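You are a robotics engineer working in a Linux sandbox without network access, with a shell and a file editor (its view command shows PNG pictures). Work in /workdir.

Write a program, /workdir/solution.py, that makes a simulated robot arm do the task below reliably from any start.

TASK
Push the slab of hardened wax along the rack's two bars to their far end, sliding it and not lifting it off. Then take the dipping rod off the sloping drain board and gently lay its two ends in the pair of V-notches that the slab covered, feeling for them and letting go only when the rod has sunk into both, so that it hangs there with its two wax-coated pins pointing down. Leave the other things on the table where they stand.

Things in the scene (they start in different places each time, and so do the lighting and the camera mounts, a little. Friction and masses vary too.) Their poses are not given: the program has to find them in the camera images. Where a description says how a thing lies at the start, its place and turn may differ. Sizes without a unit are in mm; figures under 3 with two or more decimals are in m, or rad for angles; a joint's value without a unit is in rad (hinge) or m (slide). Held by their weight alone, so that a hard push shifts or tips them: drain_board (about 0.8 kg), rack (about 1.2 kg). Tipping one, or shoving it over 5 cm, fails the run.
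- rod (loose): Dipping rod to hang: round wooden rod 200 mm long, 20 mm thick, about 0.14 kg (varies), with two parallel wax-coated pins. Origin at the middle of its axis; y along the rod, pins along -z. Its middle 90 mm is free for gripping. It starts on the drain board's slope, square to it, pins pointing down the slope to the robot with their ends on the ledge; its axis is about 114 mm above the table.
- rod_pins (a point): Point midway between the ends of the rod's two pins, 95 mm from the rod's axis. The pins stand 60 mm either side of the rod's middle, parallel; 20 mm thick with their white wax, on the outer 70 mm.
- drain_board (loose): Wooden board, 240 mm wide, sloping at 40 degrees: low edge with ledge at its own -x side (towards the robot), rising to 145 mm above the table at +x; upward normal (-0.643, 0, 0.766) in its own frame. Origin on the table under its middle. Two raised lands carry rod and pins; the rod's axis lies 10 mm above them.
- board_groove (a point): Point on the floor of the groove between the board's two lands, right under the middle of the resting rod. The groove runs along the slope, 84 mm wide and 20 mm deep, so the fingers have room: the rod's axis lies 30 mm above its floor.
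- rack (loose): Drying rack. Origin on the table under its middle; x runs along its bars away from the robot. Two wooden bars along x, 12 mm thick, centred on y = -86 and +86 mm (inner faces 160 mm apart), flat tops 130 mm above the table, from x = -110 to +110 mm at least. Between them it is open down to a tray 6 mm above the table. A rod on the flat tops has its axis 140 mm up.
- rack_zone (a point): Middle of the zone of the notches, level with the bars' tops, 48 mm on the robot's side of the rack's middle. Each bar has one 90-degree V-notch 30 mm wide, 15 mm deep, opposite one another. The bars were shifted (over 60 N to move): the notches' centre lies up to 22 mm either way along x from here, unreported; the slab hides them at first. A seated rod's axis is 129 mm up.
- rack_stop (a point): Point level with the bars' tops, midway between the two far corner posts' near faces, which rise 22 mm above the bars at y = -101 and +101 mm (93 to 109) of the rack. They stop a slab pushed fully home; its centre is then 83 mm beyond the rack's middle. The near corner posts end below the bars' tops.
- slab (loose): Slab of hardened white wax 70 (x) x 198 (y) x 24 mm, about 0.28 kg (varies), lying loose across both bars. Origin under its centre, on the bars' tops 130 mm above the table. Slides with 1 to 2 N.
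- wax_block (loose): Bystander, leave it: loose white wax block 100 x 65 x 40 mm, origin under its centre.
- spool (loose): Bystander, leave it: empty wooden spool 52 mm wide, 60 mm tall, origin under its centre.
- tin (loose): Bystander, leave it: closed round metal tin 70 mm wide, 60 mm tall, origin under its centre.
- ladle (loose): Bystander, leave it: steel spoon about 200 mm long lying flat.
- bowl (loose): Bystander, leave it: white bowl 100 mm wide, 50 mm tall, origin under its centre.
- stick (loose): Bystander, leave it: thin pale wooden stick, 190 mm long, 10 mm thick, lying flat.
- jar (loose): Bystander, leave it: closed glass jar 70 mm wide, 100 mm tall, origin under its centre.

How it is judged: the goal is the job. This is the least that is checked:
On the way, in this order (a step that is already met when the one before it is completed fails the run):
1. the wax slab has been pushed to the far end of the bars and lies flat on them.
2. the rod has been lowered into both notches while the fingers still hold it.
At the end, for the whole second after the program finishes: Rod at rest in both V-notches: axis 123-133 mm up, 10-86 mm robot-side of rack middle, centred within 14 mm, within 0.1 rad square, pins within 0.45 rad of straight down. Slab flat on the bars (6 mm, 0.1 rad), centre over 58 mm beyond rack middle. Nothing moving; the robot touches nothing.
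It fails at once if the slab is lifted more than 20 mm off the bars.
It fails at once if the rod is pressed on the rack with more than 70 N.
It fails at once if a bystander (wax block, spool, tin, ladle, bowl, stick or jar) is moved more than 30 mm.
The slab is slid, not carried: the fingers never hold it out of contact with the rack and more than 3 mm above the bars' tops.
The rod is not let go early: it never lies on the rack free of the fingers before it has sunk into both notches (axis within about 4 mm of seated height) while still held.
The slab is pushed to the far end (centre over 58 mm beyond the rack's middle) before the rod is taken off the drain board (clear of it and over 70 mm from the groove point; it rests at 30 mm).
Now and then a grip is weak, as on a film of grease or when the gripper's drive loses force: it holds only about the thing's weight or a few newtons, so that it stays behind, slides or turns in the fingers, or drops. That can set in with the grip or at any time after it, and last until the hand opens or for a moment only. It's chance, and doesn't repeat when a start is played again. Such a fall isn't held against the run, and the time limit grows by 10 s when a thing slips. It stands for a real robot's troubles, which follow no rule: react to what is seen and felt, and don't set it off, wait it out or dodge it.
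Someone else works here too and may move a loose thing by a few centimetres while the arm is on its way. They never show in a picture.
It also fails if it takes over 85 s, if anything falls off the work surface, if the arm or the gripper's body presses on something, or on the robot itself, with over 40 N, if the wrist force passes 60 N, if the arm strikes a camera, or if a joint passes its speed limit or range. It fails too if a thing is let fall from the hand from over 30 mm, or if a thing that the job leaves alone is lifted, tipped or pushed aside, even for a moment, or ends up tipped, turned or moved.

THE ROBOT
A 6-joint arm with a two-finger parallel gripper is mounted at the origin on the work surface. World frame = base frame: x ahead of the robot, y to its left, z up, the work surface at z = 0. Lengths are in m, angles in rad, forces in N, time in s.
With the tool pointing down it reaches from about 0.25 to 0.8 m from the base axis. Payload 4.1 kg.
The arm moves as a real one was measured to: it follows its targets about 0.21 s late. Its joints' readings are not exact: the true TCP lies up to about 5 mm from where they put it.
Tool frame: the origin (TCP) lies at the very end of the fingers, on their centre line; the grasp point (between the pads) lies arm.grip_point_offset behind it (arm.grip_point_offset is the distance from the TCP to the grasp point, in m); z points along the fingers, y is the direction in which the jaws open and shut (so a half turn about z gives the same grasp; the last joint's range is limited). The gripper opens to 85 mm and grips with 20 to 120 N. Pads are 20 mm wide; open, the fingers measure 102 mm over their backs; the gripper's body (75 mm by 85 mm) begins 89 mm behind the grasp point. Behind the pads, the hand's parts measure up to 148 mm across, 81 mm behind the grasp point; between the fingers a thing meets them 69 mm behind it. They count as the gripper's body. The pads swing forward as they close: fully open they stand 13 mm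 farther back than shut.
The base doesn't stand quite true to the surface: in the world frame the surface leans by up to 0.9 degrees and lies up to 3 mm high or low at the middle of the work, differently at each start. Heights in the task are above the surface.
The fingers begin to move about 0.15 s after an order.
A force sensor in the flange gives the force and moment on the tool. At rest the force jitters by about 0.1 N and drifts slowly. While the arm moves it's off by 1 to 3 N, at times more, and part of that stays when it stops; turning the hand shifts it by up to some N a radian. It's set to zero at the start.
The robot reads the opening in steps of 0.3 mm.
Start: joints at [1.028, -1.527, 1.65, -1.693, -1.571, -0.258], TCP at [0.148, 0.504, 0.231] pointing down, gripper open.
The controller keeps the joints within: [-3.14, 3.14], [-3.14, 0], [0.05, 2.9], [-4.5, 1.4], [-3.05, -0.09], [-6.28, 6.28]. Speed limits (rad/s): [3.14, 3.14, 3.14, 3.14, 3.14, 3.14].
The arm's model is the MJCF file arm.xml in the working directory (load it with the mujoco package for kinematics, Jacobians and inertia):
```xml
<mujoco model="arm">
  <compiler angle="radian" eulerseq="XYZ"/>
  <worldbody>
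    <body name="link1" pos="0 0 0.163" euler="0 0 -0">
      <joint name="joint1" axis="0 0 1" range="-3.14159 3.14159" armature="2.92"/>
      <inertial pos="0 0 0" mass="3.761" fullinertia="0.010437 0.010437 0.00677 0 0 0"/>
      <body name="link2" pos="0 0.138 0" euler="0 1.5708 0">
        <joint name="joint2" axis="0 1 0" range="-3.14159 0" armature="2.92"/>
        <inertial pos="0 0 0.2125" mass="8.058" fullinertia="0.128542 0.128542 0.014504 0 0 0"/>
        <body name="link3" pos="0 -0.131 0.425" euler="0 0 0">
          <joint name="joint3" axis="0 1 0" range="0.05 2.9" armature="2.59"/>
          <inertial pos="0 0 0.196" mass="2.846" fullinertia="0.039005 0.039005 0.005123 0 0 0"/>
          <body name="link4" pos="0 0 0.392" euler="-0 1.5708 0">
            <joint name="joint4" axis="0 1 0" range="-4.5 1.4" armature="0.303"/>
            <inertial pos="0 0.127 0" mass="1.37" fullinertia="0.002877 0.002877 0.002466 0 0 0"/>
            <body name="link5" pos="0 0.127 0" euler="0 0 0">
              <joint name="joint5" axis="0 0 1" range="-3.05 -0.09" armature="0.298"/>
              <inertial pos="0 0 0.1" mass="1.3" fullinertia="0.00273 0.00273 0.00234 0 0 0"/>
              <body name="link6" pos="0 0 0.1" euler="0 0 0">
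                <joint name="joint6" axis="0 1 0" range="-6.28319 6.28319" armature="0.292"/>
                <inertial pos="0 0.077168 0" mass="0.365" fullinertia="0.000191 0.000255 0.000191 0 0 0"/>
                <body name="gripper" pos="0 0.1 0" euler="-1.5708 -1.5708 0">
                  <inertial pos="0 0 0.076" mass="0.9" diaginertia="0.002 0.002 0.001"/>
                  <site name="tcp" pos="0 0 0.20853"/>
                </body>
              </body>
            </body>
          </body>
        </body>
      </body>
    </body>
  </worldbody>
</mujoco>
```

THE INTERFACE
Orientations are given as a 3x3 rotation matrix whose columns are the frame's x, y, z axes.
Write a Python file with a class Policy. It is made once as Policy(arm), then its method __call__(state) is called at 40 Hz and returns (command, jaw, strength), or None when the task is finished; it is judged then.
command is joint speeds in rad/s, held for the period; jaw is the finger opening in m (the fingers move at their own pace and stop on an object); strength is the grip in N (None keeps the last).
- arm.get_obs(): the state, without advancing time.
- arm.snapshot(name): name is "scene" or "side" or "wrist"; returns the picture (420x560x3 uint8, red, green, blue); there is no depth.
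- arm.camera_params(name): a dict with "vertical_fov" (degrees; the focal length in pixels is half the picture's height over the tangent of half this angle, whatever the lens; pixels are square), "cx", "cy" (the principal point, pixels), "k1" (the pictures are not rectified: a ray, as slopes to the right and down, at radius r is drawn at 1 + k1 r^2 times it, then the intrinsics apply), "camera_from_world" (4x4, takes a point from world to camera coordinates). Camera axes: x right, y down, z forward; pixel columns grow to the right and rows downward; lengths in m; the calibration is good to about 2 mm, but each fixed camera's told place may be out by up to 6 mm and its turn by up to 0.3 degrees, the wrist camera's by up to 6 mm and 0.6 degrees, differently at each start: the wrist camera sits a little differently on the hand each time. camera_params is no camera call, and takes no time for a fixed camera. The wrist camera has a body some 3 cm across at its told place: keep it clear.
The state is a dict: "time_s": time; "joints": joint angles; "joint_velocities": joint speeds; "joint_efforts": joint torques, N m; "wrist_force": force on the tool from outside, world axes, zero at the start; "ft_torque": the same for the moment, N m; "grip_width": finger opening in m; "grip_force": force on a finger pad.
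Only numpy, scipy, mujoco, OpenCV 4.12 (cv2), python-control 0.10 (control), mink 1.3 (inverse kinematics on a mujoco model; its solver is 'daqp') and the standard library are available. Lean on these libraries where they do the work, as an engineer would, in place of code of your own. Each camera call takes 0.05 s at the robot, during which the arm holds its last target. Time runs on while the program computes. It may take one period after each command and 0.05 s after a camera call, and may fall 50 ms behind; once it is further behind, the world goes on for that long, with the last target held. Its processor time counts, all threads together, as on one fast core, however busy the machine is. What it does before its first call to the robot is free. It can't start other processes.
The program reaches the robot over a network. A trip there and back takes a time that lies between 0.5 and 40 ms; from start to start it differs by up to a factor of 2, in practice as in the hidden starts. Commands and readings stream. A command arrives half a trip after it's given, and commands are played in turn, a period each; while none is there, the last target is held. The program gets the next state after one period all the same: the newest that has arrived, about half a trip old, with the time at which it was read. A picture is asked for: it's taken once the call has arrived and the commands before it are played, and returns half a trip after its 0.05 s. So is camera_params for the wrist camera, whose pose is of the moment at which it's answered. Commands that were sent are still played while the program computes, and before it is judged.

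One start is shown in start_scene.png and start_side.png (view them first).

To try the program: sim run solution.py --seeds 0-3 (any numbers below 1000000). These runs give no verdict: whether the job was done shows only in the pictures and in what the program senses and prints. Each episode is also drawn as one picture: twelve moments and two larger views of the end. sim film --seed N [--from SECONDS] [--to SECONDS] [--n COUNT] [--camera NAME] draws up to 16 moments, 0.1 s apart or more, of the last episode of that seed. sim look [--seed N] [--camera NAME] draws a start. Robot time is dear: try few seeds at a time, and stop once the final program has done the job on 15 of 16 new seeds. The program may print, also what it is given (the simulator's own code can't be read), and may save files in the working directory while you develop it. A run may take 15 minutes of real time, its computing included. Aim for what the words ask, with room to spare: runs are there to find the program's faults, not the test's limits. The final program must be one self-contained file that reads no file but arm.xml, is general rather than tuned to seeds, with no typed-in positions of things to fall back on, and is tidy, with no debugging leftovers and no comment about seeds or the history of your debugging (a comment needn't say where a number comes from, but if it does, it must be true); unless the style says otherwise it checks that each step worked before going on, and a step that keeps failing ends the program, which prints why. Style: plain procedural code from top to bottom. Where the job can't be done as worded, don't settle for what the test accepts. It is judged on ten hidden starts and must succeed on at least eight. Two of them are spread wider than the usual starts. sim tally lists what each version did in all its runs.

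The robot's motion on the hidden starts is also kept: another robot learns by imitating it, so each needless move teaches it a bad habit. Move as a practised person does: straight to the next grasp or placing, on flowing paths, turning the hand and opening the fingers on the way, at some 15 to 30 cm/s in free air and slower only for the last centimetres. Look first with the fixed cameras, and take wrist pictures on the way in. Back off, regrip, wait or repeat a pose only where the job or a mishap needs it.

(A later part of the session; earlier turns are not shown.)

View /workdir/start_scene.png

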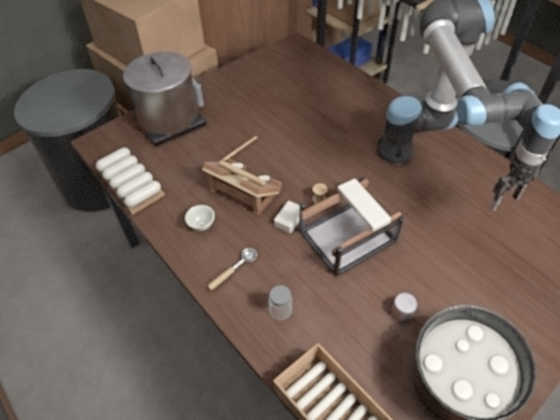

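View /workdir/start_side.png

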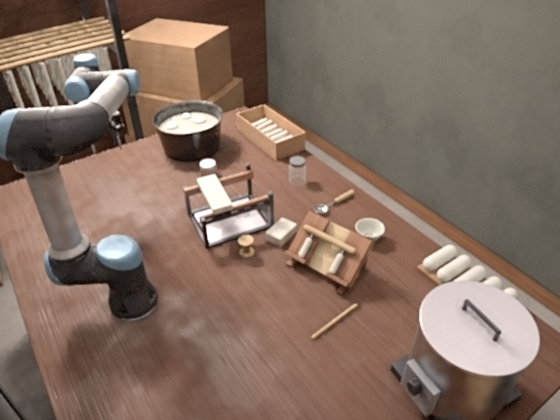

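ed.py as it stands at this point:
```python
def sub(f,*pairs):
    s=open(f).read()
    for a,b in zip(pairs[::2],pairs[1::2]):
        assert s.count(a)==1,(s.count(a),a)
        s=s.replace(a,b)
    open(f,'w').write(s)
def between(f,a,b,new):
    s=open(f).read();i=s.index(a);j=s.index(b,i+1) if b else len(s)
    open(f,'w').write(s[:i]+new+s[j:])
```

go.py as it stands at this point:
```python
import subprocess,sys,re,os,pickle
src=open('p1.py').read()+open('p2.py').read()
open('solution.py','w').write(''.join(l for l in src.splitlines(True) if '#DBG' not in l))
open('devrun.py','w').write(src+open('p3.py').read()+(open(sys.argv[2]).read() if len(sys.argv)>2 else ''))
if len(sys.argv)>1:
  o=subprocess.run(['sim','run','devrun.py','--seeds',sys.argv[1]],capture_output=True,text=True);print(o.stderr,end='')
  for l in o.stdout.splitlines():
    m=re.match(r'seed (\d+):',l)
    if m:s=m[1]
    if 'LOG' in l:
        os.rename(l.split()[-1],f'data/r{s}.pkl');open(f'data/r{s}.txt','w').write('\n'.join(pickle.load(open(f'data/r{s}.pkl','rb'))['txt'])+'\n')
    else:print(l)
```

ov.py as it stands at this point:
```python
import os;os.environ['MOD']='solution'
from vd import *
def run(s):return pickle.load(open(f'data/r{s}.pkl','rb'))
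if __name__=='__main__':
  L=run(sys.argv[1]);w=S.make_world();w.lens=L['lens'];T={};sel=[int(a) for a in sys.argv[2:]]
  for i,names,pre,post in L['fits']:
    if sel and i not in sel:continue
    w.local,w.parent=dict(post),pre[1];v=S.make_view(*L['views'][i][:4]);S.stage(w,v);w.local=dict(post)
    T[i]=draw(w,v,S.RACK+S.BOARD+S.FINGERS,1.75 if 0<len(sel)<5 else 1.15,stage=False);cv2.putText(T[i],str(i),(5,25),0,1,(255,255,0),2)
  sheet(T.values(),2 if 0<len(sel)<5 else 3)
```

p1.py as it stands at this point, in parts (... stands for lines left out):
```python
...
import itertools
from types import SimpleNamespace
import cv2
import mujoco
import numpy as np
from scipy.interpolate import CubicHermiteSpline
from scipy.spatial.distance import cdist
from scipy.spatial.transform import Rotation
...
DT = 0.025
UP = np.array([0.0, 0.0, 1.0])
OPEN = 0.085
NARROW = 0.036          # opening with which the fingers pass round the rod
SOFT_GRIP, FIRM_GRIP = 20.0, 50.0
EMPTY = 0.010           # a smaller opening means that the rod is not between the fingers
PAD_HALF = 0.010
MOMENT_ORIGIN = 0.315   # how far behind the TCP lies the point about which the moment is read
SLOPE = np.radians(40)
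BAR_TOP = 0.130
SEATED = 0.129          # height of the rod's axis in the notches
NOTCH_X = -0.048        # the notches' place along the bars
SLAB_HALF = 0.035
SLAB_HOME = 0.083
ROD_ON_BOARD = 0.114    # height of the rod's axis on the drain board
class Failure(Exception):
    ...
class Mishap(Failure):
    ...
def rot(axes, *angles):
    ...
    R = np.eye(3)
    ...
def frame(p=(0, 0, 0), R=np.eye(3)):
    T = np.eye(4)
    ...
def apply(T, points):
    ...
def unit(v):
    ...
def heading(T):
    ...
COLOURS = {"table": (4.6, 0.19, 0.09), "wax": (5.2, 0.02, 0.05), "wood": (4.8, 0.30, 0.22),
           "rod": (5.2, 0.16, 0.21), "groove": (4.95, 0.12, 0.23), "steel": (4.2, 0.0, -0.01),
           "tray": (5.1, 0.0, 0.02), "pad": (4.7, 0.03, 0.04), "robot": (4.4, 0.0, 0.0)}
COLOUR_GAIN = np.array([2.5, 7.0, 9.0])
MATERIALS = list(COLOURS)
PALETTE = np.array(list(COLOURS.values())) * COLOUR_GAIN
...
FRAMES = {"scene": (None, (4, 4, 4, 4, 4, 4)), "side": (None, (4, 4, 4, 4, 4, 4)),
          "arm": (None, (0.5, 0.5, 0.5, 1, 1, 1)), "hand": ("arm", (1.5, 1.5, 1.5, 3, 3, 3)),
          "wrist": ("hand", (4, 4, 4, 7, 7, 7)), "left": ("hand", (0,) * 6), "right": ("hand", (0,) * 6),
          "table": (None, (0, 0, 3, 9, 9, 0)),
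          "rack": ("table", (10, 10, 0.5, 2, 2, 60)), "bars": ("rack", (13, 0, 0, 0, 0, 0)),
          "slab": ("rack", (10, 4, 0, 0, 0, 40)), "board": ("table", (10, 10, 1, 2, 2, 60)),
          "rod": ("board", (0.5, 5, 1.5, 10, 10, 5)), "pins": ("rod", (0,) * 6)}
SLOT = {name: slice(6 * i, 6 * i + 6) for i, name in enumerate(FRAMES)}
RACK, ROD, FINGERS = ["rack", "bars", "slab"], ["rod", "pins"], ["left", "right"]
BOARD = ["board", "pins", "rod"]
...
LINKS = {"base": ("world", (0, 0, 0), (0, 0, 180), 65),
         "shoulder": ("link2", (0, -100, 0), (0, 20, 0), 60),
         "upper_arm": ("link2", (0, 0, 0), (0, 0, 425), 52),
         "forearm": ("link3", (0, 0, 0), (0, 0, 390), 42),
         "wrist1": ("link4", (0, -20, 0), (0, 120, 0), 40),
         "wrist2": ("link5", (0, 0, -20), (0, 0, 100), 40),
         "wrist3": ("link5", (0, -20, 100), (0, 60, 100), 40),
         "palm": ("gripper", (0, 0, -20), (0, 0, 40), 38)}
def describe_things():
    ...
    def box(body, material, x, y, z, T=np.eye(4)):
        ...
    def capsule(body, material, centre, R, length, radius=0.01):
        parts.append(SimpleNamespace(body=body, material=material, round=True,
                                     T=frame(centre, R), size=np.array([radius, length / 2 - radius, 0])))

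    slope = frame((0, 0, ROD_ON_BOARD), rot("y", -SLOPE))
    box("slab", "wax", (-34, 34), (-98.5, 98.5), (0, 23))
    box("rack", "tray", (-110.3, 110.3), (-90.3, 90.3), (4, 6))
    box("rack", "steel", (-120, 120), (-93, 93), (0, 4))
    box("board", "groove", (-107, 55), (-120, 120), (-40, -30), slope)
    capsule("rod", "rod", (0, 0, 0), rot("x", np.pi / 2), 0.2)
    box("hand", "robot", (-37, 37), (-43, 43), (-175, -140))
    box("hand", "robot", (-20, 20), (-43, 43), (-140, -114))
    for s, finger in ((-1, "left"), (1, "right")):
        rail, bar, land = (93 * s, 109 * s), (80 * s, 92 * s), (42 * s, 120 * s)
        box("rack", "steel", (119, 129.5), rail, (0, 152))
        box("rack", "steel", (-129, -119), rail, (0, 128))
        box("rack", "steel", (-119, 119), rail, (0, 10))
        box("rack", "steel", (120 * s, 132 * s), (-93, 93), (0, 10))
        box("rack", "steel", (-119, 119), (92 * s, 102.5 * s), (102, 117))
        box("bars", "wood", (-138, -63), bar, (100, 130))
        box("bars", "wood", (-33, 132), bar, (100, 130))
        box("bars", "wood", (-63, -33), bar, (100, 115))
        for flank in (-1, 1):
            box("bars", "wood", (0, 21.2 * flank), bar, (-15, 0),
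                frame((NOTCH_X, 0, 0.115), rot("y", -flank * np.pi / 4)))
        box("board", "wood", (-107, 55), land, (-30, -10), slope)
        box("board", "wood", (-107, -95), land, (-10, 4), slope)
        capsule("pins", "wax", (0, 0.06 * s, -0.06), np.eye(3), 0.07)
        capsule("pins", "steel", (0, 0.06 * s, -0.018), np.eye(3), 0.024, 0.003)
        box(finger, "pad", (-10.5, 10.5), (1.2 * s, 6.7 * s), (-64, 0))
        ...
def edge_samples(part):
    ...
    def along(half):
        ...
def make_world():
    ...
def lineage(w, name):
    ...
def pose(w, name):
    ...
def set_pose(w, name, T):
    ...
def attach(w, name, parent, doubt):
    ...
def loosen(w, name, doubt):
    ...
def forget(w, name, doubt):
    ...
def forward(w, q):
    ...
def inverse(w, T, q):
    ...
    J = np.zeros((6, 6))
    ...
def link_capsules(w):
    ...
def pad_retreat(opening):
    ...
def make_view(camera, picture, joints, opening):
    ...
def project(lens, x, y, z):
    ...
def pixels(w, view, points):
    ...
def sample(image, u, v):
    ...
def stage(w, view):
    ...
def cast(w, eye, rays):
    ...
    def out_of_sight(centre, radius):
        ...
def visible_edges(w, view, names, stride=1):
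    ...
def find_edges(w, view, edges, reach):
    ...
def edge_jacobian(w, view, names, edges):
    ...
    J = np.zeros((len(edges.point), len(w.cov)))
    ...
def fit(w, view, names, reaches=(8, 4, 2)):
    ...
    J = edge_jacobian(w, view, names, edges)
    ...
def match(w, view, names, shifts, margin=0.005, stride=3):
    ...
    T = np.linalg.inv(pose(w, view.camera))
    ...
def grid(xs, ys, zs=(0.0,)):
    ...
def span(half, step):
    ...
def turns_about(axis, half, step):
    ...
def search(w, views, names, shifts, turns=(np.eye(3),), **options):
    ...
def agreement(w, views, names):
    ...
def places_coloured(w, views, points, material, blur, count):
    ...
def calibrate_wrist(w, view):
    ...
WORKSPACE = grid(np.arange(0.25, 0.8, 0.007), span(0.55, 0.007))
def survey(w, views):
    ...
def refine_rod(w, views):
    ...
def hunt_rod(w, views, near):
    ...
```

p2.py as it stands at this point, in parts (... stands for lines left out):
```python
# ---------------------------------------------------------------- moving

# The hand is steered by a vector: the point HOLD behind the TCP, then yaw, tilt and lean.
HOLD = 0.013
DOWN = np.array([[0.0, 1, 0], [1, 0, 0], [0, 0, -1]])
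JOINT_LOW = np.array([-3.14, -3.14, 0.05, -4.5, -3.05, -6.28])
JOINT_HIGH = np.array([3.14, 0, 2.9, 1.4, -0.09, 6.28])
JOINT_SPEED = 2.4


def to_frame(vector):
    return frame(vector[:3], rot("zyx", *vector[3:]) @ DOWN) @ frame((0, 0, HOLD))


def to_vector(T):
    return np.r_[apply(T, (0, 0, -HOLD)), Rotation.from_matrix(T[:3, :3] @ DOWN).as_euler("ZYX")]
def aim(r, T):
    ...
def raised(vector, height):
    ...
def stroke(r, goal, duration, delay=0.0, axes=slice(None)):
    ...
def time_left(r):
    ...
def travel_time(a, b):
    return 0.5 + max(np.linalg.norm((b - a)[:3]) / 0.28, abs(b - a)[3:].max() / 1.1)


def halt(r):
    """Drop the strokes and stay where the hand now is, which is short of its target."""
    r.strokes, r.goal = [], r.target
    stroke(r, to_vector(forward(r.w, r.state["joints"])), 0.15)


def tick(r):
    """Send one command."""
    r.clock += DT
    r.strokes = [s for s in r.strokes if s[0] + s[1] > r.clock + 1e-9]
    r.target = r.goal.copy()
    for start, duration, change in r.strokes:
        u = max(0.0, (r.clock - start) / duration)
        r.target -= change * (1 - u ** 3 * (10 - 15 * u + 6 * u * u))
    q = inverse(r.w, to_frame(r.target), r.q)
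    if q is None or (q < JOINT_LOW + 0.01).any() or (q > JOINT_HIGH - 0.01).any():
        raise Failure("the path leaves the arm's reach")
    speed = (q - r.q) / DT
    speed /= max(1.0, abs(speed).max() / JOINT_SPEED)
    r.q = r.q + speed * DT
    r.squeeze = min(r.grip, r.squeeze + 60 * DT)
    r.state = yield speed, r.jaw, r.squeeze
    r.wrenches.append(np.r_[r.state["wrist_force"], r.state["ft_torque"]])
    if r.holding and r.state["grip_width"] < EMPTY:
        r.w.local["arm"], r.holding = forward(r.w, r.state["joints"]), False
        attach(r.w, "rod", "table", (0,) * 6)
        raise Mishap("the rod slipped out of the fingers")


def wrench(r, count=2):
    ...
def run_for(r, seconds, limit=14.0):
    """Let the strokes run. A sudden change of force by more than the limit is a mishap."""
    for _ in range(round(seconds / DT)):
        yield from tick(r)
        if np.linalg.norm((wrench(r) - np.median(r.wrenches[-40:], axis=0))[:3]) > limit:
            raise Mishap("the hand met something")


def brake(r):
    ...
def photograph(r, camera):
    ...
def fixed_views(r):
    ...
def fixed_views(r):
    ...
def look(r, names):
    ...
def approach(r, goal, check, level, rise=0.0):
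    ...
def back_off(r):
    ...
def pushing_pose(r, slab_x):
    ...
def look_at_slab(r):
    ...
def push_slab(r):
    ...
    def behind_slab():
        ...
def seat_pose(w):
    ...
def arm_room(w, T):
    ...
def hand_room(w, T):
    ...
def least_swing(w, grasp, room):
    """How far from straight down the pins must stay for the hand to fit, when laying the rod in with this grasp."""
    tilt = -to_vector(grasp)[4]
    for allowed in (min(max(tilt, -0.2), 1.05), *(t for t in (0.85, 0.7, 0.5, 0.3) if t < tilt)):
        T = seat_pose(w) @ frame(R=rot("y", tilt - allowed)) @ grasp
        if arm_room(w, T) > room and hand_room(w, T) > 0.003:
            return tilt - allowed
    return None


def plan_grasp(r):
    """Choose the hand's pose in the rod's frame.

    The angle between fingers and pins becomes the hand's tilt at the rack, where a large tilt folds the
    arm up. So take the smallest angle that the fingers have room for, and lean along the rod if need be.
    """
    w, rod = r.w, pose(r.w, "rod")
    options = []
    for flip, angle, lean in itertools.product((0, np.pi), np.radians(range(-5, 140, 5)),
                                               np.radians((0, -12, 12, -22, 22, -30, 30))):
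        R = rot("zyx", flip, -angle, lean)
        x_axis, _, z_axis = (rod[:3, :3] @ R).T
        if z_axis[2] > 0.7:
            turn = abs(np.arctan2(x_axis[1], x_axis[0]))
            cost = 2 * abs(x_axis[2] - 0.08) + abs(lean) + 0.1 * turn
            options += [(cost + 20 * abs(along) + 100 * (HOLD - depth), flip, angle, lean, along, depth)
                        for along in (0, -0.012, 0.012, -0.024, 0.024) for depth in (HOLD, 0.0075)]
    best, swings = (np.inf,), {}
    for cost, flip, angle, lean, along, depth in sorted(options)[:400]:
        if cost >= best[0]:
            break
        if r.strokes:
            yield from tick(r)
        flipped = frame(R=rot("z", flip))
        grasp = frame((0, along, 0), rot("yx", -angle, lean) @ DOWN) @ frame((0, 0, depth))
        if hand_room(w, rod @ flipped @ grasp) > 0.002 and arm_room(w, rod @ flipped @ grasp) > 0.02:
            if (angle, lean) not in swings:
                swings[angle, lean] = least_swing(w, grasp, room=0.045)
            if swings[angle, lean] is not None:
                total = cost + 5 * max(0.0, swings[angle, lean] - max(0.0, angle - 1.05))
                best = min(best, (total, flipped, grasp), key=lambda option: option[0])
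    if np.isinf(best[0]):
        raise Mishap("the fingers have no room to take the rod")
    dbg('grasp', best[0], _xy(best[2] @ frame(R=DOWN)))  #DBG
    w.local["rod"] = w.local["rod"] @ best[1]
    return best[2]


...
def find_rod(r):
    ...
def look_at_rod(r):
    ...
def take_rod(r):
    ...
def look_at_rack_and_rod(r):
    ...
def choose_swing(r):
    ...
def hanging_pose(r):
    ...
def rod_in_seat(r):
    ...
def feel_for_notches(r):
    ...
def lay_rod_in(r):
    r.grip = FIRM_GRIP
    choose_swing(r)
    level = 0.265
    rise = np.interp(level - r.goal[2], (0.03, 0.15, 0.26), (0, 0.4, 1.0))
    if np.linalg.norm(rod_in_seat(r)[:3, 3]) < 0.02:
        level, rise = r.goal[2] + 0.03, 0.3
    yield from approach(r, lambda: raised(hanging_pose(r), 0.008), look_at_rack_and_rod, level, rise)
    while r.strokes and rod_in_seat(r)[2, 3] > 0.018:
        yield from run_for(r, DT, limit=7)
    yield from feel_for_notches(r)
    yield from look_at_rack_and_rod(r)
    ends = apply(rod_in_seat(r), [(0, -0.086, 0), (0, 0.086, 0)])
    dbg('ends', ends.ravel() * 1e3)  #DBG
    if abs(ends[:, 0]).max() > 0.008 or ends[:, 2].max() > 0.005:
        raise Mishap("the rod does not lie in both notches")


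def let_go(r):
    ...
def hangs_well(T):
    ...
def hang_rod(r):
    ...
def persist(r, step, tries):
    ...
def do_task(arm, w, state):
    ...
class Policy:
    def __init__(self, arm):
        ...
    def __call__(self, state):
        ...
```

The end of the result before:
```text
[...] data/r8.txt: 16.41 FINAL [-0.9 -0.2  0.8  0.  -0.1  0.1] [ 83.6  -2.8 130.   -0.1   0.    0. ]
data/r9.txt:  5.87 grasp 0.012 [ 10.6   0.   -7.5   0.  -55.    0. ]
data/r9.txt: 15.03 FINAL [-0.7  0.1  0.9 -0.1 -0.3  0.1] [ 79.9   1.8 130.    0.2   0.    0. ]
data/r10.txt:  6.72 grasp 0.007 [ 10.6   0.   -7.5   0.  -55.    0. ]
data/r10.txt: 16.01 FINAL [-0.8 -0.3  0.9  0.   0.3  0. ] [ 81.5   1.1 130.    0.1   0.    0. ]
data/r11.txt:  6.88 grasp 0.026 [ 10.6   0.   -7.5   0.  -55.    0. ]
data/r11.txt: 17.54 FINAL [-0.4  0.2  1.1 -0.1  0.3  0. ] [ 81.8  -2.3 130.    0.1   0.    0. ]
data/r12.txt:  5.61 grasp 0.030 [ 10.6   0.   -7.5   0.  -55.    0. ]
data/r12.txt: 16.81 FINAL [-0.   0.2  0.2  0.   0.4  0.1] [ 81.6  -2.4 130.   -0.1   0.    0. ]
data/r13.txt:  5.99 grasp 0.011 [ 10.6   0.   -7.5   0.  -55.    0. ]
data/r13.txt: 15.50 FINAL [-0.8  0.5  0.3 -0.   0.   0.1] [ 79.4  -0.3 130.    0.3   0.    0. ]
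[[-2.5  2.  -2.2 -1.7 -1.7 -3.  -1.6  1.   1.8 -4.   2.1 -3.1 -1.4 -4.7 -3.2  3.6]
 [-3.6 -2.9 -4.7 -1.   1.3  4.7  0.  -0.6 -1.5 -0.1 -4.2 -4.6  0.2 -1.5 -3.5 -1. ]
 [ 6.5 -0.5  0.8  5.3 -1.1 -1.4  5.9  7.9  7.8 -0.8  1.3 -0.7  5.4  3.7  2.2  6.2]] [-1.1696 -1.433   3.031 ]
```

```bash
cd /workdir; python - <<'E'
from ed import *
sub('p1.py','(-10.5, 10.5), (1.2 * s, 6.7 * s)','(-11.3, 11.3), (2.3 * s, 7 * s)')
sub('p2.py','''        if hand_room(w, rod @ flipped @ grasp) > 0.002 and arm_room''','''        room = hand_room(w, rod @ flipped @ grasp)
        if room > 0.0015 and arm_room''','''total = cost + 5 * max(0.0, swings[angle, lean] - max(0.0, angle - 1.05))
''','''needless_swing = max(0.0, swings[angle, lean] - max(0.0, angle - MAX_TILT))
                total = cost + 5 * needless_swing + 200 * max(0.0, 0.005 - room)
''','-0.2), 1.05)','-0.2), MAX_TILT)','JOINT_SPEED = 2.4\n','JOINT_SPEED = 2.4\nMAX_TILT = 1.05\n')
E
python go.py; cat > mc.py <<'E'
from ov import *
from scipy.spatial.distance import cdist
from multiprocessing import Pool
D=load(0)
def nop(r):
    yield from S.tick(r)
S.look_at_slab=S.look_at_rod=S.look_at_rack_and_rod=nop
def feel(r):
    S.stroke(r,S.hanging_pose(r),1);yield from S.run_for(r,1.5)
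S.feel_for_notches=feel;S.photograph=lambda *a:None;S.fit=lambda *a:{'rod':1,'pins':1};S.print=lambda *a:0
def one(seed):
    g=np.random.default_rng(seed);q=D['st']['joints'].copy();w=world({'wrist':D['wrist'][1]},q);s=g.choice([-1,1])
    while 1:
        a=(g.uniform(.41,.62),s*g.uniform(.06,.4),g.uniform(-.35,.35));b=(g.uniform(.36,.7),-s*g.uniform(.06,.36),g.uniform(-.65,.65))
        if abs(a[1]-b[1])>.27:break
    w.local['rack']=S.frame((*a[:2],0),S.rot('z',a[2]));w.local['board']=S.frame((*b[:2],0),S.rot('z',b[2]));w.local['bars']=S.frame((g.uniform(-.022,.022),0,0))
    st=dict(D['st']);S.calibrate_wrist=S.survey=lambda *a:0
    G=S.do_task(NS(camera_params=lambda n:D[n][1]),w,st);c=next(G);r=G.gi_frame.f_locals['r'];Q=[q.copy()]*4;o=.085;self_=pin=hand=1;sp=0;res='ok';sat=0;vm=0;pp=None;lean=0
    try:
      while 1:
        Q.append(Q[-1]+c[0]*.025);q=q+(Q[-4]-q)*.185;sp=max(sp,abs(c[0]).max());sat+=abs(c[0]).max()>2.39;o=max(.018,o+np.clip(c[1]-o,-.002,.002))
        w2=NS(**vars(w));w2.local=dict(w.local,arm=S.forward(w,q));T=w2.local['arm']
        if pp is not None:vm=max(vm,np.linalg.norm(T[:3,3]-pp)*40)
        pp=T[:3,3]
        if len(Q)%2:
          L={n:(np.linspace(x,y,12),rr) for n,(x,y,rr) in S.link_capsules(w).items()};L['cam']=(T@w.local['wrist'])[None,:3,3],.02
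          self_=min(self_,*(cdist(L[x][0],L[y][0]).min()-L[x][1]-L[y][1] for x in('base','shoulder','upper_arm') for y in('wrist1','wrist2','wrist3','palm','cam')),cdist(L['forearm'][0],L['cam'][0]).min()-.062)
          if r.holding and T[2,3]>.15:
            P=S.apply(S.pose(w2,'rod'),np.vstack([w.edges[n][:,:3] for n in S.ROD]));lean=r.goal[5]
            for p in w.parts:
              if p.body in S.RACK or (p.body=='board' and T[2,3]>.18):pin=min(pin,np.linalg.norm((abs(S.apply(np.linalg.inv(S.pose(w2,p.body)@p.T),P))-p.size).clip(0),axis=1).min()-.01)
          if not r.holding and c[1]<.08 and T[2,3]>.14:hand=min(hand,S.hand_room(w2,T))
        c=G.send(dict(st,joints=q,time_s=len(Q)*.025,grip_width=o,grip_force=20*(o<.019)))
    except StopIteration:pass
    except S.Failure as e:res=str(e)
    return seed,res,np.round(a,2),np.round(b,2),dict(self=round(self_,3),pin=round(pin,3),hand=round(hand,3),sp=round(sp,1),sat=sat,v=round(vm,2),swing=round(r.swing,2),lean=round(lean,2),t=len(Q)/40)
if __name__=='__main__':
  R=Pool(4).map(one,range(160))
  for x in R:
    d=x[4]
    if x[1]!='ok' or d['self']<.03 or d['pin']<.006 or d['sat']>8 or abs(d['swing'])>.05 or d['hand']<.004:print(*x[:4],{k:float(v) for k,v in d.items()})
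  for k in R[0][4]:print(k,np.percentile([x[4][k] for x in R],[0,10,50,90,100]))
E
time python mc.py | tail -70
```

```text
27 ok [ 0.48 -0.1  -0.12] [ 0.68  0.3  -0.64] {'self': 0.047, 'pin': 0.009, 'hand': 0.03, 'sp': 2.4, 'sat': 40.0, 'v': 0.41, 'swing': 0.0, 'lean': 0.38, 't': 15.775}
30 ok [ 0.5  -0.09  0.06] [ 0.63  0.32 -0.23] {'self': 0.058, 'pin': 0.009, 'hand': 0.01, 'sp': 2.4, 'sat': 28.0, 'v': 0.42, 'swing': 0.0, 'lean': 0.21, 't': 15.275}
34 ok [ 0.59 -0.14  0.11] [0.52 0.3  0.49] {'self': 0.092, 'pin': 0.009, 'hand': 0.009, 'sp': 2.4, 'sat': 9.0, 'v': 0.43, 'swing': 0.0, 'lean': -0.0, 't': 15.3}
35 ok [ 0.51 -0.38  0.31] [ 0.39  0.06 -0.06] {'self': 0.085, 'pin': 0.01, 'hand': 0.009, 'sp': 2.4, 'sat': 32.0, 'v': 0.53, 'swing': 0.0, 'lean': -0.0, 't': 16.25}
36 ok [ 0.49 -0.36 -0.07] [0.59 0.21 0.05] {'self': 0.086, 'pin': 0.009, 'hand': 0.009, 'sp': 2.4, 'sat': 24.0, 'v': 0.49, 'swing': 0.0, 'lean': -0.0, 't': 16.825}
37 ok [ 0.55 -0.08  0.14] [0.47 0.2  0.62] {'self': 0.048, 'pin': 0.009, 'hand': 0.009, 'sp': 2.4, 'sat': 24.0, 'v': 0.43, 'swing': 0.0, 'lean': -0.0, 't': 13.925}
38 ok [ 0.46 -0.3   0.09] [0.68 0.07 0.44] {'self': 0.085, 'pin': 0.009, 'hand': 0.009, 'sp': 2.4, 'sat': 34.0, 'v': 0.51, 'swing': 0.0, 'lean': -0.0, 't': 15.625}
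39 ok [ 0.52  0.11 -0.14] [ 0.56 -0.3  -0.45] {'self': 0.047, 'pin': 0.01, 'hand': 0.009, 'sp': 2.4, 'sat': 16.0, 'v': 0.39, 'swing': 0.0, 'lean': -0.0, 't': 14.375}
41 ok [0.54 0.18 0.09] [ 0.61 -0.32 -0.21] {'self': 0.059, 'pin': 0.01, 'hand': 0.009, 'sp': 2.4, 'sat': 15.0, 'v': 0.4, 'swing': 0.0, 'lean': -0.0, 't': 14.8}
42 ok [ 0.5  -0.35  0.14] [0.39 0.35 0.34] {'self': 0.085, 'pin': 0.009, 'hand': 0.009, 'sp': 2.4, 'sat': 29.0, 'v': 0.5, 'swing': 0.0, 'lean': -0.0, 't': 17.775}
48 ok [ 0.54 -0.23  0.14] [0.58 0.32 0.12] {'self': 0.086, 'pin': 0.009, 'hand': 0.009, 'sp': 2.4, 'sat': 25.0, 'v': 0.46, 'swing': 0.0, 'lean': -0.0, 't': 16.325}
51 ok [ 0.47 -0.15 -0.19] [0.63 0.13 0.4 ] {'self': 0.052, 'pin': 0.009, 'hand': 0.036, 'sp': 2.4, 'sat': 21.0, 'v': 0.42, 'swing': 0.0, 'lean': -0.0, 't': 14.6}
53 ok [0.56 0.17 0.3 ] [ 0.4  -0.26  0.42] {'self': 0.066, 'pin': 0.01, 'hand': 0.009, 'sp': 2.4, 'sat': 19.0, 'v': 0.4, 'swing': 0.0, 'lean': -0.0, 't': 14.675}
54 ok [ 0.52 -0.09  0.05] [0.39 0.2  0.22] {'self': 0.041, 'pin': 0.009, 'hand': 0.01, 'sp': 2.4, 'sat': 26.0, 'v': 0.42, 'swing': 0.0, 'lean': -0.0, 't': 14.25}
56 ok [ 0.41 -0.39  0.16] [0.55 0.13 0.14] {'self': 0.085, 'pin': 0.009, 'hand': 0.009, 'sp': 2.4, 'sat': 39.0, 'v': 0.59, 'swing': 0.0, 'lean': -0.0, 't': 16.7}
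57 ok [ 0.51 -0.35 -0.11] [ 0.49  0.11 -0.09] {'self': 0.087, 'pin': 0.009, 'hand': 0.009, 'sp': 2.4, 'sat': 19.0, 'v': 0.47, 'swing': 0.0, 'lean': -0.0, 't': 15.8}
59 ok [0.61 0.1  0.3 ] [ 0.5  -0.27 -0.51] {'self': 0.093, 'pin': 0.009, 'hand': 0.009, 'sp': 2.4, 'sat': 25.0, 'v': 0.41, 'swing': 0.0, 'lean': -0.0, 't': 14.95}
60 ok [ 0.42 -0.08  0.34] [0.65 0.23 0.61] {'self': 0.06, 'pin': 0.009, 'hand': 0.009, 'sp': 2.4, 'sat': 45.0, 'v': 0.39, 'swing': 0.0, 'lean': -0.0, 't': 14.525}
61 ok [ 0.57 -0.29  0.15] [0.51 0.36 0.65] {'self': 0.085, 'pin': 0.009, 'hand': 0.009, 'sp': 2.4, 'sat': 16.0, 'v': 0.46, 'swing': 0.0, 'lean': -0.0, 't': 17.2}
63 ok [ 0.47 -0.2   0.34] [ 0.53  0.21 -0.41] {'self': 0.084, 'pin': 0.009, 'hand': 0.009, 'sp': 2.4, 'sat': 50.0, 'v': 0.48, 'swing': 0.0, 'lean': -0.0, 't': 15.9}
65 ok [ 0.52 -0.19 -0.19] [ 0.68  0.24 -0.29] {'self': 0.05, 'pin': 0.009, 'hand': 0.009, 'sp': 2.4, 'sat': 11.0, 'v': 0.43, 'swing': 0.0, 'lean': -0.0, 't': 15.4}
66 ok [0.56 0.08 0.09] [ 0.52 -0.31 -0.52] {'self': 0.035, 'pin': 0.01, 'hand': 0.009, 'sp': 2.4, 'sat': 24.0, 'v': 0.39, 'swing': 0.0, 'lean': -0.0, 't': 14.725}
69 ok [ 0.52 -0.35  0.16] [0.52 0.31 0.06] {'self': 0.085, 'pin': 0.009, 'hand': 0.009, 'sp': 2.4, 'sat': 26.0, 'v': 0.49, 'swing': 0.0, 'lean': -0.0, 't': 17.475}
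70 ok [0.56 0.17 0.33] [ 0.61 -0.2  -0.38] {'self': 0.037, 'pin': 0.009, 'hand': 0.009, 'sp': 2.4, 'sat': 19.0, 'v': 0.37, 'swing': 0.0, 'lean': -0.0, 't': 14.8}
72 ok [ 0.41  0.14 -0.27] [ 0.6  -0.15  0.1 ] {'self': 0.044, 'pin': 0.009, 'hand': 0.012, 'sp': 2.4, 'sat': 13.0, 'v': 0.37, 'swing': 0.0, 'lean': -0.0, 't': 13.675}
74 ok [ 0.52 -0.29  0.12] [ 0.55  0.22 -0.64] {'self': 0.085, 'pin': 0.009, 'hand': 0.009, 'sp': 2.4, 'sat': 26.0, 'v': 0.48, 'swing': 0.0, 'lean': -0.0, 't': 16.45}
77 ok [ 0.53 -0.14 -0.12] [0.47 0.18 0.39] {'self': 0.046, 'pin': 0.009, 'hand': 0.009, 'sp': 2.4, 'sat': 14.0, 'v': 0.43, 'swing': 0.0, 'lean': -0.0, 't': 14.275}
79 ok [ 0.43 -0.37 -0.32] [ 0.39  0.1  -0.03] {'self': 0.083, 'pin': 0.009, 'hand': 0.009, 'sp': 2.4, 'sat': 27.0, 'v': 0.51, 'swing': 0.0, 'lean': -0.0, 't': 15.875}
81 ok [ 0.45 -0.37  0.08] [ 0.51  0.21 -0.05] {'self': 0.085, 'pin': 0.009, 'hand': 0.009, 'sp': 2.4, 'sat': 33.0, 'v': 0.53, 'swing': 0.0, 'lean': -0.0, 't': 16.9}
82 ok [0.59 0.13 0.34] [ 0.5  -0.34 -0.36] {'self': 0.068, 'pin': 0.009, 'hand': 0.009, 'sp': 2.4, 'sat': 26.0, 'v': 0.4, 'swing': 0.0, 'lean': -0.0, 't': 15.15}
92 ok [ 0.43 -0.18 -0.12] [ 0.37  0.32 -0.6 ] {'self': 0.063, 'pin': 0.009, 'hand': 0.01, 'sp': 2.4, 'sat': 78.0, 'v': 0.44, 'swing': 0.0, 'lean': 0.21, 't': 15.7}
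97 ok [ 0.5  -0.24  0.33] [ 0.42  0.28 -0.61] {'self': 0.085, 'pin': 0.009, 'hand': 0.009, 'sp': 2.4, 'sat': 65.0, 'v': 0.49, 'swing': 0.0, 'lean': -0.0, 't': 16.6}
98 ok [ 0.49 -0.2   0.3 ] [ 0.59  0.23 -0.29] {'self': 0.085, 'pin': 0.009, 'hand': 0.009, 'sp': 2.4, 'sat': 36.0, 'v': 0.48, 'swing': 0.0, 'lean': -0.0, 't': 15.925}
101 ok [ 0.49 -0.33  0.06] [0.46 0.34 0.48] {'self': 0.085, 'pin': 0.009, 'hand': 0.009, 'sp': 2.4, 'sat': 29.0, 'v': 0.5, 'swing': 0.0, 'lean': -0.0, 't': 17.325}
102 ok [ 0.53 -0.34 -0.14] [0.59 0.2  0.51] {'self': 0.089, 'pin': 0.009, 'hand': 0.009, 'sp': 2.4, 'sat': 11.0, 'v': 0.45, 'swing': 0.0, 'lean': -0.0, 't': 16.475}
105 ok [ 0.52 -0.27 -0.15] [ 0.55  0.28 -0.39] {'self': 0.08, 'pin': 0.009, 'hand': 0.009, 'sp': 2.4, 'sat': 14.0, 'v': 0.44, 'swing': 0.0, 'lean': -0.0, 't': 16.25}
107 ok [ 0.51 -0.23  0.16] [ 0.53  0.08 -0.11] {'self': 0.085, 'pin': 0.009, 'hand': 0.009, 'sp': 2.4, 'sat': 30.0, 'v': 0.48, 'swing': 0.0, 'lean': -0.0, 't': 15.125}
111 ok [ 0.45 -0.23  0.11] [0.62 0.09 0.39] {'self': 0.085, 'pin': 0.009, 'hand': 0.009, 'sp': 2.4, 'sat': 37.0, 'v': 0.48, 'swing': 0.0, 'lean': -0.0, 't': 14.85}
113 ok [ 0.44 -0.11  0.08] [ 0.52  0.36 -0.  ] {'self': 0.069, 'pin': 0.009, 'hand': 0.01, 'sp': 2.4, 'sat': 47.0, 'v': 0.41, 'swing': 0.0, 'lean': 0.21, 't': 15.375}
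114 ok [ 0.44 -0.21  0.14] [ 0.57  0.25 -0.08] {'self': 0.085, 'pin': 0.009, 'hand': 0.009, 'sp': 2.4, 'sat': 38.0, 'v': 0.47, 'swing': 0.0, 'lean': -0.0, 't': 15.6}
116 ok [ 0.59 -0.39  0.32] [ 0.53  0.24 -0.26] {'self': 0.084, 'pin': 0.01, 'hand': 0.009, 'sp': 2.4, 'sat': 15.0, 'v': 0.46, 'swing': 0.0, 'lean': -0.0, 't': 17.5}
117 ok [ 0.44 -0.27 -0.1 ] [0.53 0.15 0.26] {'self': 0.06, 'pin': 0.009, 'hand': 0.009, 'sp': 2.4, 'sat': 31.0, 'v': 0.49, 'swing': 0.0, 'lean': -0.0, 't': 15.325}
118 ok [ 0.6  -0.21  0.26] [0.38 0.3  0.23] {'self': 0.086, 'pin': 0.009, 'hand': 0.009, 'sp': 2.4, 'sat': 15.0, 'v': 0.45, 'swing': 0.0, 'lean': -0.0, 't': 16.35}
120 ok [ 0.42 -0.15  0.11] [0.56 0.23 0.06] {'self': 0.05, 'pin': 0.009, 'hand': 0.009, 'sp': 2.4, 'sat': 45.0, 'v': 0.43, 'swing': 0.0, 'lean': -0.0, 't': 14.875}
121 ok [ 0.47 -0.34  0.06] [ 0.56  0.3  -0.07] {'self': 0.085, 'pin': 0.009, 'hand': 0.009, 'sp': 2.4, 'sat': 31.0, 'v': 0.51, 'swing': 0.0, 'lean': -0.0, 't': 17.2}
123 ok [ 0.42 -0.13 -0.22] [0.42 0.3  0.55] {'self': 0.051, 'pin': 0.009, 'hand': 0.033, 'sp': 2.4, 'sat': 29.0, 'v': 0.41, 'swing': 0.0, 'lean': 0.38, 't': 15.375}
125 ok [ 0.51 -0.19 -0.22] [0.39 0.29 0.37] {'self': 0.042, 'pin': 0.009, 'hand': 0.009, 'sp': 2.4, 'sat': 11.0, 'v': 0.43, 'swing': 0.0, 'lean': -0.0, 't': 15.6}
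127 ok [0.45 0.16 0.29] [ 0.47 -0.24  0.6 ] {'self': 0.027, 'pin': 0.01, 'hand': 0.032, 'sp': 2.4, 'sat': 19.0, 'v': 0.38, 'swing': 0.0, 'lean': -0.38, 't': 14.75}
130 ok [ 0.43  0.16 -0.07] [ 0.62 -0.2  -0.64] {'self': 0.069, 'pin': 0.009, 'hand': 0.01, 'sp': 2.4, 'sat': 9.0, 'v': 0.38, 'swing': 0.0, 'lean': -0.21, 't': 14.725}
133 ok [0.52 0.18 0.05] [ 0.56 -0.13  0.42] {'self': 0.07, 'pin': 0.01, 'hand': 0.009, 'sp': 2.4, 'sat': 11.0, 'v': 0.35, 'swing': 0.0, 'lean': -0.0, 't': 13.45}
135 ok [ 0.47 -0.37  0.34] [0.44 0.12 0.53] {'self': 0.085, 'pin': 0.01, 'hand': 0.009, 'sp': 2.4, 'sat': 37.0, 'v': 0.55, 'swing': 0.0, 'lean': -0.0, 't': 16.25}
136 ok [ 0.42  0.1  -0.09] [ 0.64 -0.21  0.58] {'self': 0.052, 'pin': 0.009, 'hand': 0.032, 'sp': 2.4, 'sat': 25.0, 'v': 0.38, 'swing': 0.0, 'lean': -0.38, 't': 14.375}
137 ok [ 0.47 -0.21  0.09] [0.52 0.2  0.09] {'self': 0.073, 'pin': 0.009, 'hand': 0.009, 'sp': 2.4, 'sat': 34.0, 'v': 0.46, 'swing': 0.0, 'lean': -0.0, 't': 15.1}
139 ok [ 0.46 -0.36  0.18] [ 0.39  0.1  -0.48] {'self': 0.085, 'pin': 0.009, 'hand': 0.009, 'sp': 2.4, 'sat': 35.0, 'v': 0.54, 'swing': 0.0, 'lean': -0.0, 't': 16.35}
142 ok [ 0.43 -0.28  0.32] [ 0.62  0.33 -0.35] {'self': 0.084, 'pin': 0.009, 'hand': 0.009, 'sp': 2.4, 'sat': 42.0, 'v': 0.53, 'swing': 0.0, 'lean': -0.0, 't': 17.125}
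148 ok [ 0.53 -0.31  0.12] [0.49 0.34 0.47] {'self': 0.085, 'pin': 0.009, 'hand': 0.009, 'sp': 2.4, 'sat': 24.0, 'v': 0.48, 'swing': 0.0, 'lean': -0.0, 't': 17.25}
152 ok [0.46 0.08 0.03] [ 0.54 -0.3   0.54] {'self': 0.043, 'pin': 0.01, 'hand': 0.034, 'sp': 2.4, 'sat': 30.0, 'v': 0.38, 'swing': 0.0, 'lean': -0.38, 't': 14.425}
153 ok [0.52 0.1  0.25] [ 0.49 -0.34 -0.15] {'self': 0.047, 'pin': 0.009, 'hand': 0.009, 'sp': 2.4, 'sat': 30.0, 'v': 0.39, 'swing': 0.0, 'lean': -0.0, 't': 14.775}
155 ok [ 0.58 -0.18  0.1 ] [ 0.44  0.28 -0.38] {'self': 0.09, 'pin': 0.009, 'hand': 0.009, 'sp': 2.4, 'sat': 11.0, 'v': 0.44, 'swing': 0.0, 'lean': -0.0, 't': 15.75}
156 ok [ 0.41  0.09 -0.3 ] [ 0.45 -0.29  0.56] {'self': 0.066, 'pin': 0.009, 'hand': 0.01, 'sp': 2.4, 'sat': 22.0, 'v': 0.37, 'swing': 0.0, 'lean': -0.21, 't': 13.825}
158 ok [ 0.57 -0.26  0.07] [ 0.61  0.36 -0.2 ] {'self': 0.087, 'pin': 0.009, 'hand': 0.009, 'sp': 2.4, 'sat': 12.0, 'v': 0.44, 'swing': 0.0, 'lean': -0.0, 't': 16.85}
self [0.02   0.047  0.087  0.1451 0.156 ]
pin [0.009 0.009 0.01  0.01  0.01 ]
hand [0.009 0.009 0.009 0.01  0.036]
sp [2.   2.19 2.4  2.4  2.4 ]
sat [ 0.  0.  0. 34. 78.]
v [0.34 0.38 0.42 0.49 0.59]
swing [0. 0. 0. 0. 0.]
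lean [-0.38 -0.   -0.    0.    0.52]
t [13.1    14.1225 15.15   16.6325 17.875 ]

real	0m50.449s
user	3m12.176s
sys	0m0.484s
```

```bash
cd /workdir; cat > e9.py <<'E'
from ed import *
f='p2.py'
between(f,'def tick(r)','    r.squeeze = min','''def target_at(r, clock):
    """The hand's vector and the joints that the strokes call for at this time."""
    target = r.goal.copy()
    for start, duration, change in r.strokes:
        u = min(1.0, max(0.0, (clock - start) / duration))
        target -= change * (1 - u ** 3 * (10 - 15 * u + 6 * u * u))
    q = inverse(r.w, to_frame(target), r.q)
    if q is None or (q < JOINT_LOW + 0.01).any() or (q > JOINT_HIGH - 0.01).any():
        raise Mishap("the path leaves the arm's reach")
    return target, q


def tick(r):
    """Send one command. The strokes' clock slows down as the hand or a joint nears its top speed."""
    target, q = target_at(r, r.clock + DT)
    haste = max(np.linalg.norm((target - r.target)[:3]) / HAND_SPEED, abs(q - r.q).max() / JOINT_SPEED) / DT
    r.clock += DT / (1 + haste ** 6) ** (1 / 6)
    r.target, q = target_at(r, r.clock)
    r.strokes = [s for s in r.strokes if s[0] + s[1] > r.clock]
    speed = (q - r.q) / DT
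    speed /= max(1.0, abs(speed).max() / (1.2 * JOINT_SPEED))
    r.q = r.q + speed * DT
''')
sub(f,'JOINT_SPEED = 2.4','JOINT_SPEED, HAND_SPEED = 2.1, 0.32','    for _ in range(round(seconds / DT)):\n','    end = r.clock + seconds - DT / 2\n    while r.clock < end:\n','/ 0.28, abs(b - a)[3:].max() / 1.1','/ 0.42, abs(b - a)[3:].max() / 1.3','(0, 0.4, 1.0)','(0, 0.45, 1.05)')
E
python e9.py; python go.py; python mc.py | tail -20
cat > inj_drop.py <<'E'

# development only: let the rod fall once, at a moment picked from the rack's position
_tick=tick;_I=dict(n=0,left=0)
def tick(r):
    if r.holding:
        _I['n']+=1
        if _I['n']==1:_I['at']=(30,48,62,80)[int(abs(pose(r.w,'rack')[1,3])*25)%4]
        if _I['n']==_I['at']:_I['left']=10;print('INJECT drop',_I['at'],_xy(pose(r.w,'rack'))[:2])
    j=r.jaw
    if _I['left']:_I['left']-=1;r.jaw=.026
    try:yield from _tick(r)
    finally:r.jaw=j
E
python go.py 1,3,10,11 inj_drop.py; for s in 1 3 10 11; do grep -E 'PRINT|hunt|grasp|FINAL|ends' data/r$s.txt; echo; done
```

```text
23 ok [ 0.54 -0.1  -0.27] [ 0.58  0.32 -0.39] {'self': 0.02, 'pin': 0.01, 'hand': 0.009, 'sp': 1.8, 'sat': 0.0, 'v': 0.32, 'swing': 0.0, 'lean': -0.0, 't': 14.525}
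127 ok [0.45 0.16 0.29] [ 0.47 -0.24  0.6 ] {'self': 0.027, 'pin': 0.01, 'hand': 0.032, 'sp': 2.0, 'sat': 0.0, 'v': 0.32, 'swing': 0.0, 'lean': -0.38, 't': 14.425}
self [0.02   0.047  0.087  0.1451 0.156 ]
pin [0.009 0.009 0.01  0.01  0.01 ]
hand [0.009 0.009 0.009 0.01  0.036]
sp [1.5 1.8 2.  2.1 2.2]
sat [0. 0. 0. 0. 0.]
v [0.31 0.32 0.32 0.32 0.33]
swing [0. 0. 0. 0. 0.]
lean [-0.38 -0.   -0.    0.    0.52]
t [12.775 13.8   14.85  16.36  17.575]
seed 1: ran (22.73 s, 1.99 s of it while the program computed)
  peaks (forces smoothed over 0.04 s; joint_speed as a share of its limit): {'wrist_N': 12.72, 'joint_speed': 0.65}
  printed:
    INJECT drop 80 [480.1 127.2]
    the rod has shifted in the fingers
    the rod has shifted in the fingers
    hang_rod: the rod does not hang as it should
    the slab is at the far end and the rod hangs in the notches
seed 3: stopped at 25.83 s: the force at the wrist passed 60 N (25.83 s, 5.93 s of it while the program computed)
  peaks (forces smoothed over 0.04 s; joint_speed as a share of its limit): {'wrist_N': 61.01, 'joint_speed': 0.61}
  printed:
    /workdir/devrun.py:879: UserWarning: Gimbal lock detected. Setting third angle to zero since it is not possible to uniquely determine all angles.
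      swings[angle, lean] = least_swing(w, grasp, room=0.045)
    INJECT drop 48 [566.3 209.2]
    hang_rod: the rod slipped out of the fingers
    hang_rod: the hand met something
    hang_rod: the fingers did not close on the rod
seed 10: ran (24.38 s, 2.51 s of it while the program computed)
  peaks (forces smoothed over 0.04 s; joint_speed as a share of its limit): {'wrist_N': 11.53, 'joint_speed': 0.61}
  printed:
    INJECT drop 30 [ 523.1 -186.5]
    hang_rod: the rod slipped out of the fingers
    the slab is at the far end and the rod hangs in the notches
seed 11: ran (33.87 s, 4.83 s of it while the program computed)
  peaks (forces smoothed over 0.04 s; joint_speed as a share of its limit): {'wrist_N': 15.7, 'joint_speed': 0.6}
  printed:
    /workdir/devrun.py:879: UserWarning: Gimbal lock detected. Setting third angle to zero since it is not possible to uniquely determine all angles.
      swings[angle, lean] = least_swing(w, grasp, room=0.045)
    /workdir/devrun.py:931: UserWarning: Gimbal lock detected. Setting third angle to zero since it is not possible to uniquely determine all angles.
      grasp = yield from plan_grasp(r)
    INJECT drop 80 [ 463.3 -286.2]
    hang_rod: the rod slipped out of the fingers
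    hang_rod: the rod does not hang as it should
    the slab is at the far end and the rod hangs in the notches
seed 1 drawn, picture: /workdir/pics/film_37_1.png
seed 3 drawn, picture: /workdir/pics/film_37_3.png
seed 10 drawn, picture: /workdir/pics/film_37_10.png
seed 11 drawn, picture: /workdir/pics/film_37_11.png
4 run
  5.84 grasp 0.351 [ 10.4  -2.7  -7.3   0.  -55.  -12. ]
 10.68 PRINT INJECT drop 80 [480.1 127.2]
 11.29 PRINT the rod has shifted in the fingers
 14.53 PRINT the rod has shifted in the fingers
 14.93 ends [  0.26 -79.88   0.61  -0.28  92.12  -0.16]
 18.40 FINAL [-0.4  6.3  0.4 -0.1 25.4 -0.2] [ 79.5   2.2 130.    0.2   0.    0. ]
 18.40 PRINT hang_rod: the rod does not hang as it should
 20.73 PRINT the slab is at the far end and the rod hangs in the notches

  5.60 grasp 0.049 [ 10.6   0.   -7.5   0.  -55.    0. ]
 15.32 ends [ -0.71 -85.69   0.03  -0.87  86.31   0.37]
 16.39 FINAL [-0.7  0.5  0.3  0.1  0.3  0.1] [ 82.2  -0.2 130.    0.1   0.    0. ]
 16.39 PRINT the slab is at the far end and the rod hangs in the notches

  6.48 grasp 0.007 [ 10.6   0.   -7.5   0.  -55.    0. ]
 10.34 PRINT INJECT drop 30 [ 523.1 -186.5]
 10.87 PRINT hang_rod: the rod slipped out of the fingers
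 12.43 hunt 0.651 0.751 [499.1  93.   63.    2.9  53.3   0. ]
 12.43 hunt 0.560 0.727 [500.4  86.3  62.4  11.1  54.9  10. ]
 12.43 hunt 0.471 0.354 [504.3  95.2  97.   29.3 -26.9 -39.3]
 12.43 hunt 0.465 0.357 [ 381.9 -127.9  108.3  123.6   -1.6  -34.3]
 12.43 hunt 0.435 0.431 [492.9 216.5  38.  -26.5  53.6 -35.2]
 12.43 hunt 0.403 0.430 [496.3 102.2  53.7 100.4  72.5 -77.2]
 12.43 grasp 0.501 [ 11.3  24.   -6.5   0.  -60.    0. ]
 21.84 ends [ -2.3  -86.26   1.3   -2.76  85.74   1.46]
 22.92 FINAL [-2.4 -0.5  1.5  0.2 -0.1  0.1] [ 79.7   0.8 130.    0.2   0.    0. ]
 22.92 PRINT the slab is at the far end and the rod hangs in the notches

  6.76 grasp 0.022 [ 10.6   0.   -7.5   0.  -55.    0. ]
 12.47 PRINT INJECT drop 80 [ 463.3 -286.2]
 12.99 PRINT hang_rod: the rod slipped out of the fingers
 14.93 hunt 0.681 0.602 [542.3 -76.3   9.8 -57.6  87.  -72.4]
 14.93 hunt 0.577 0.509 [ 452.7 -195.1  128.5   79.9   11.1   -5.8]
 14.93 hunt 0.533 0.611 [544.2 -82.7  12.1  55.1  81.7  43.5]
 14.93 hunt 0.486 0.151 [ 376.8 -385.9   81.   108.   -60.5  -36.8]
 14.93 hunt 0.478 0.236 [ 388.7 -341.4  139.6  120.7    1.1  -45.8]
 14.93 hunt 0.444 0.192 [ 368.4 -367.3  101.7  128.9   -8.5  -31.7]
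 14.93 grasp 0.612 [  7.5   0.   -0.    0.  -90.    0. ]
 26.61 ends [ -3.01 -86.04   1.64  -3.29  85.96   1.75]
 29.53 FINAL [-2.6  0.3  1.7  0.2 34.1  0.1] [ 80.3  -2.4 130.    0.1   0.    0. ]
 29.53 PRINT hang_rod: the rod does not hang as it should
 31.82 PRINT the slab is at the far end and the rod hangs in the notches
```

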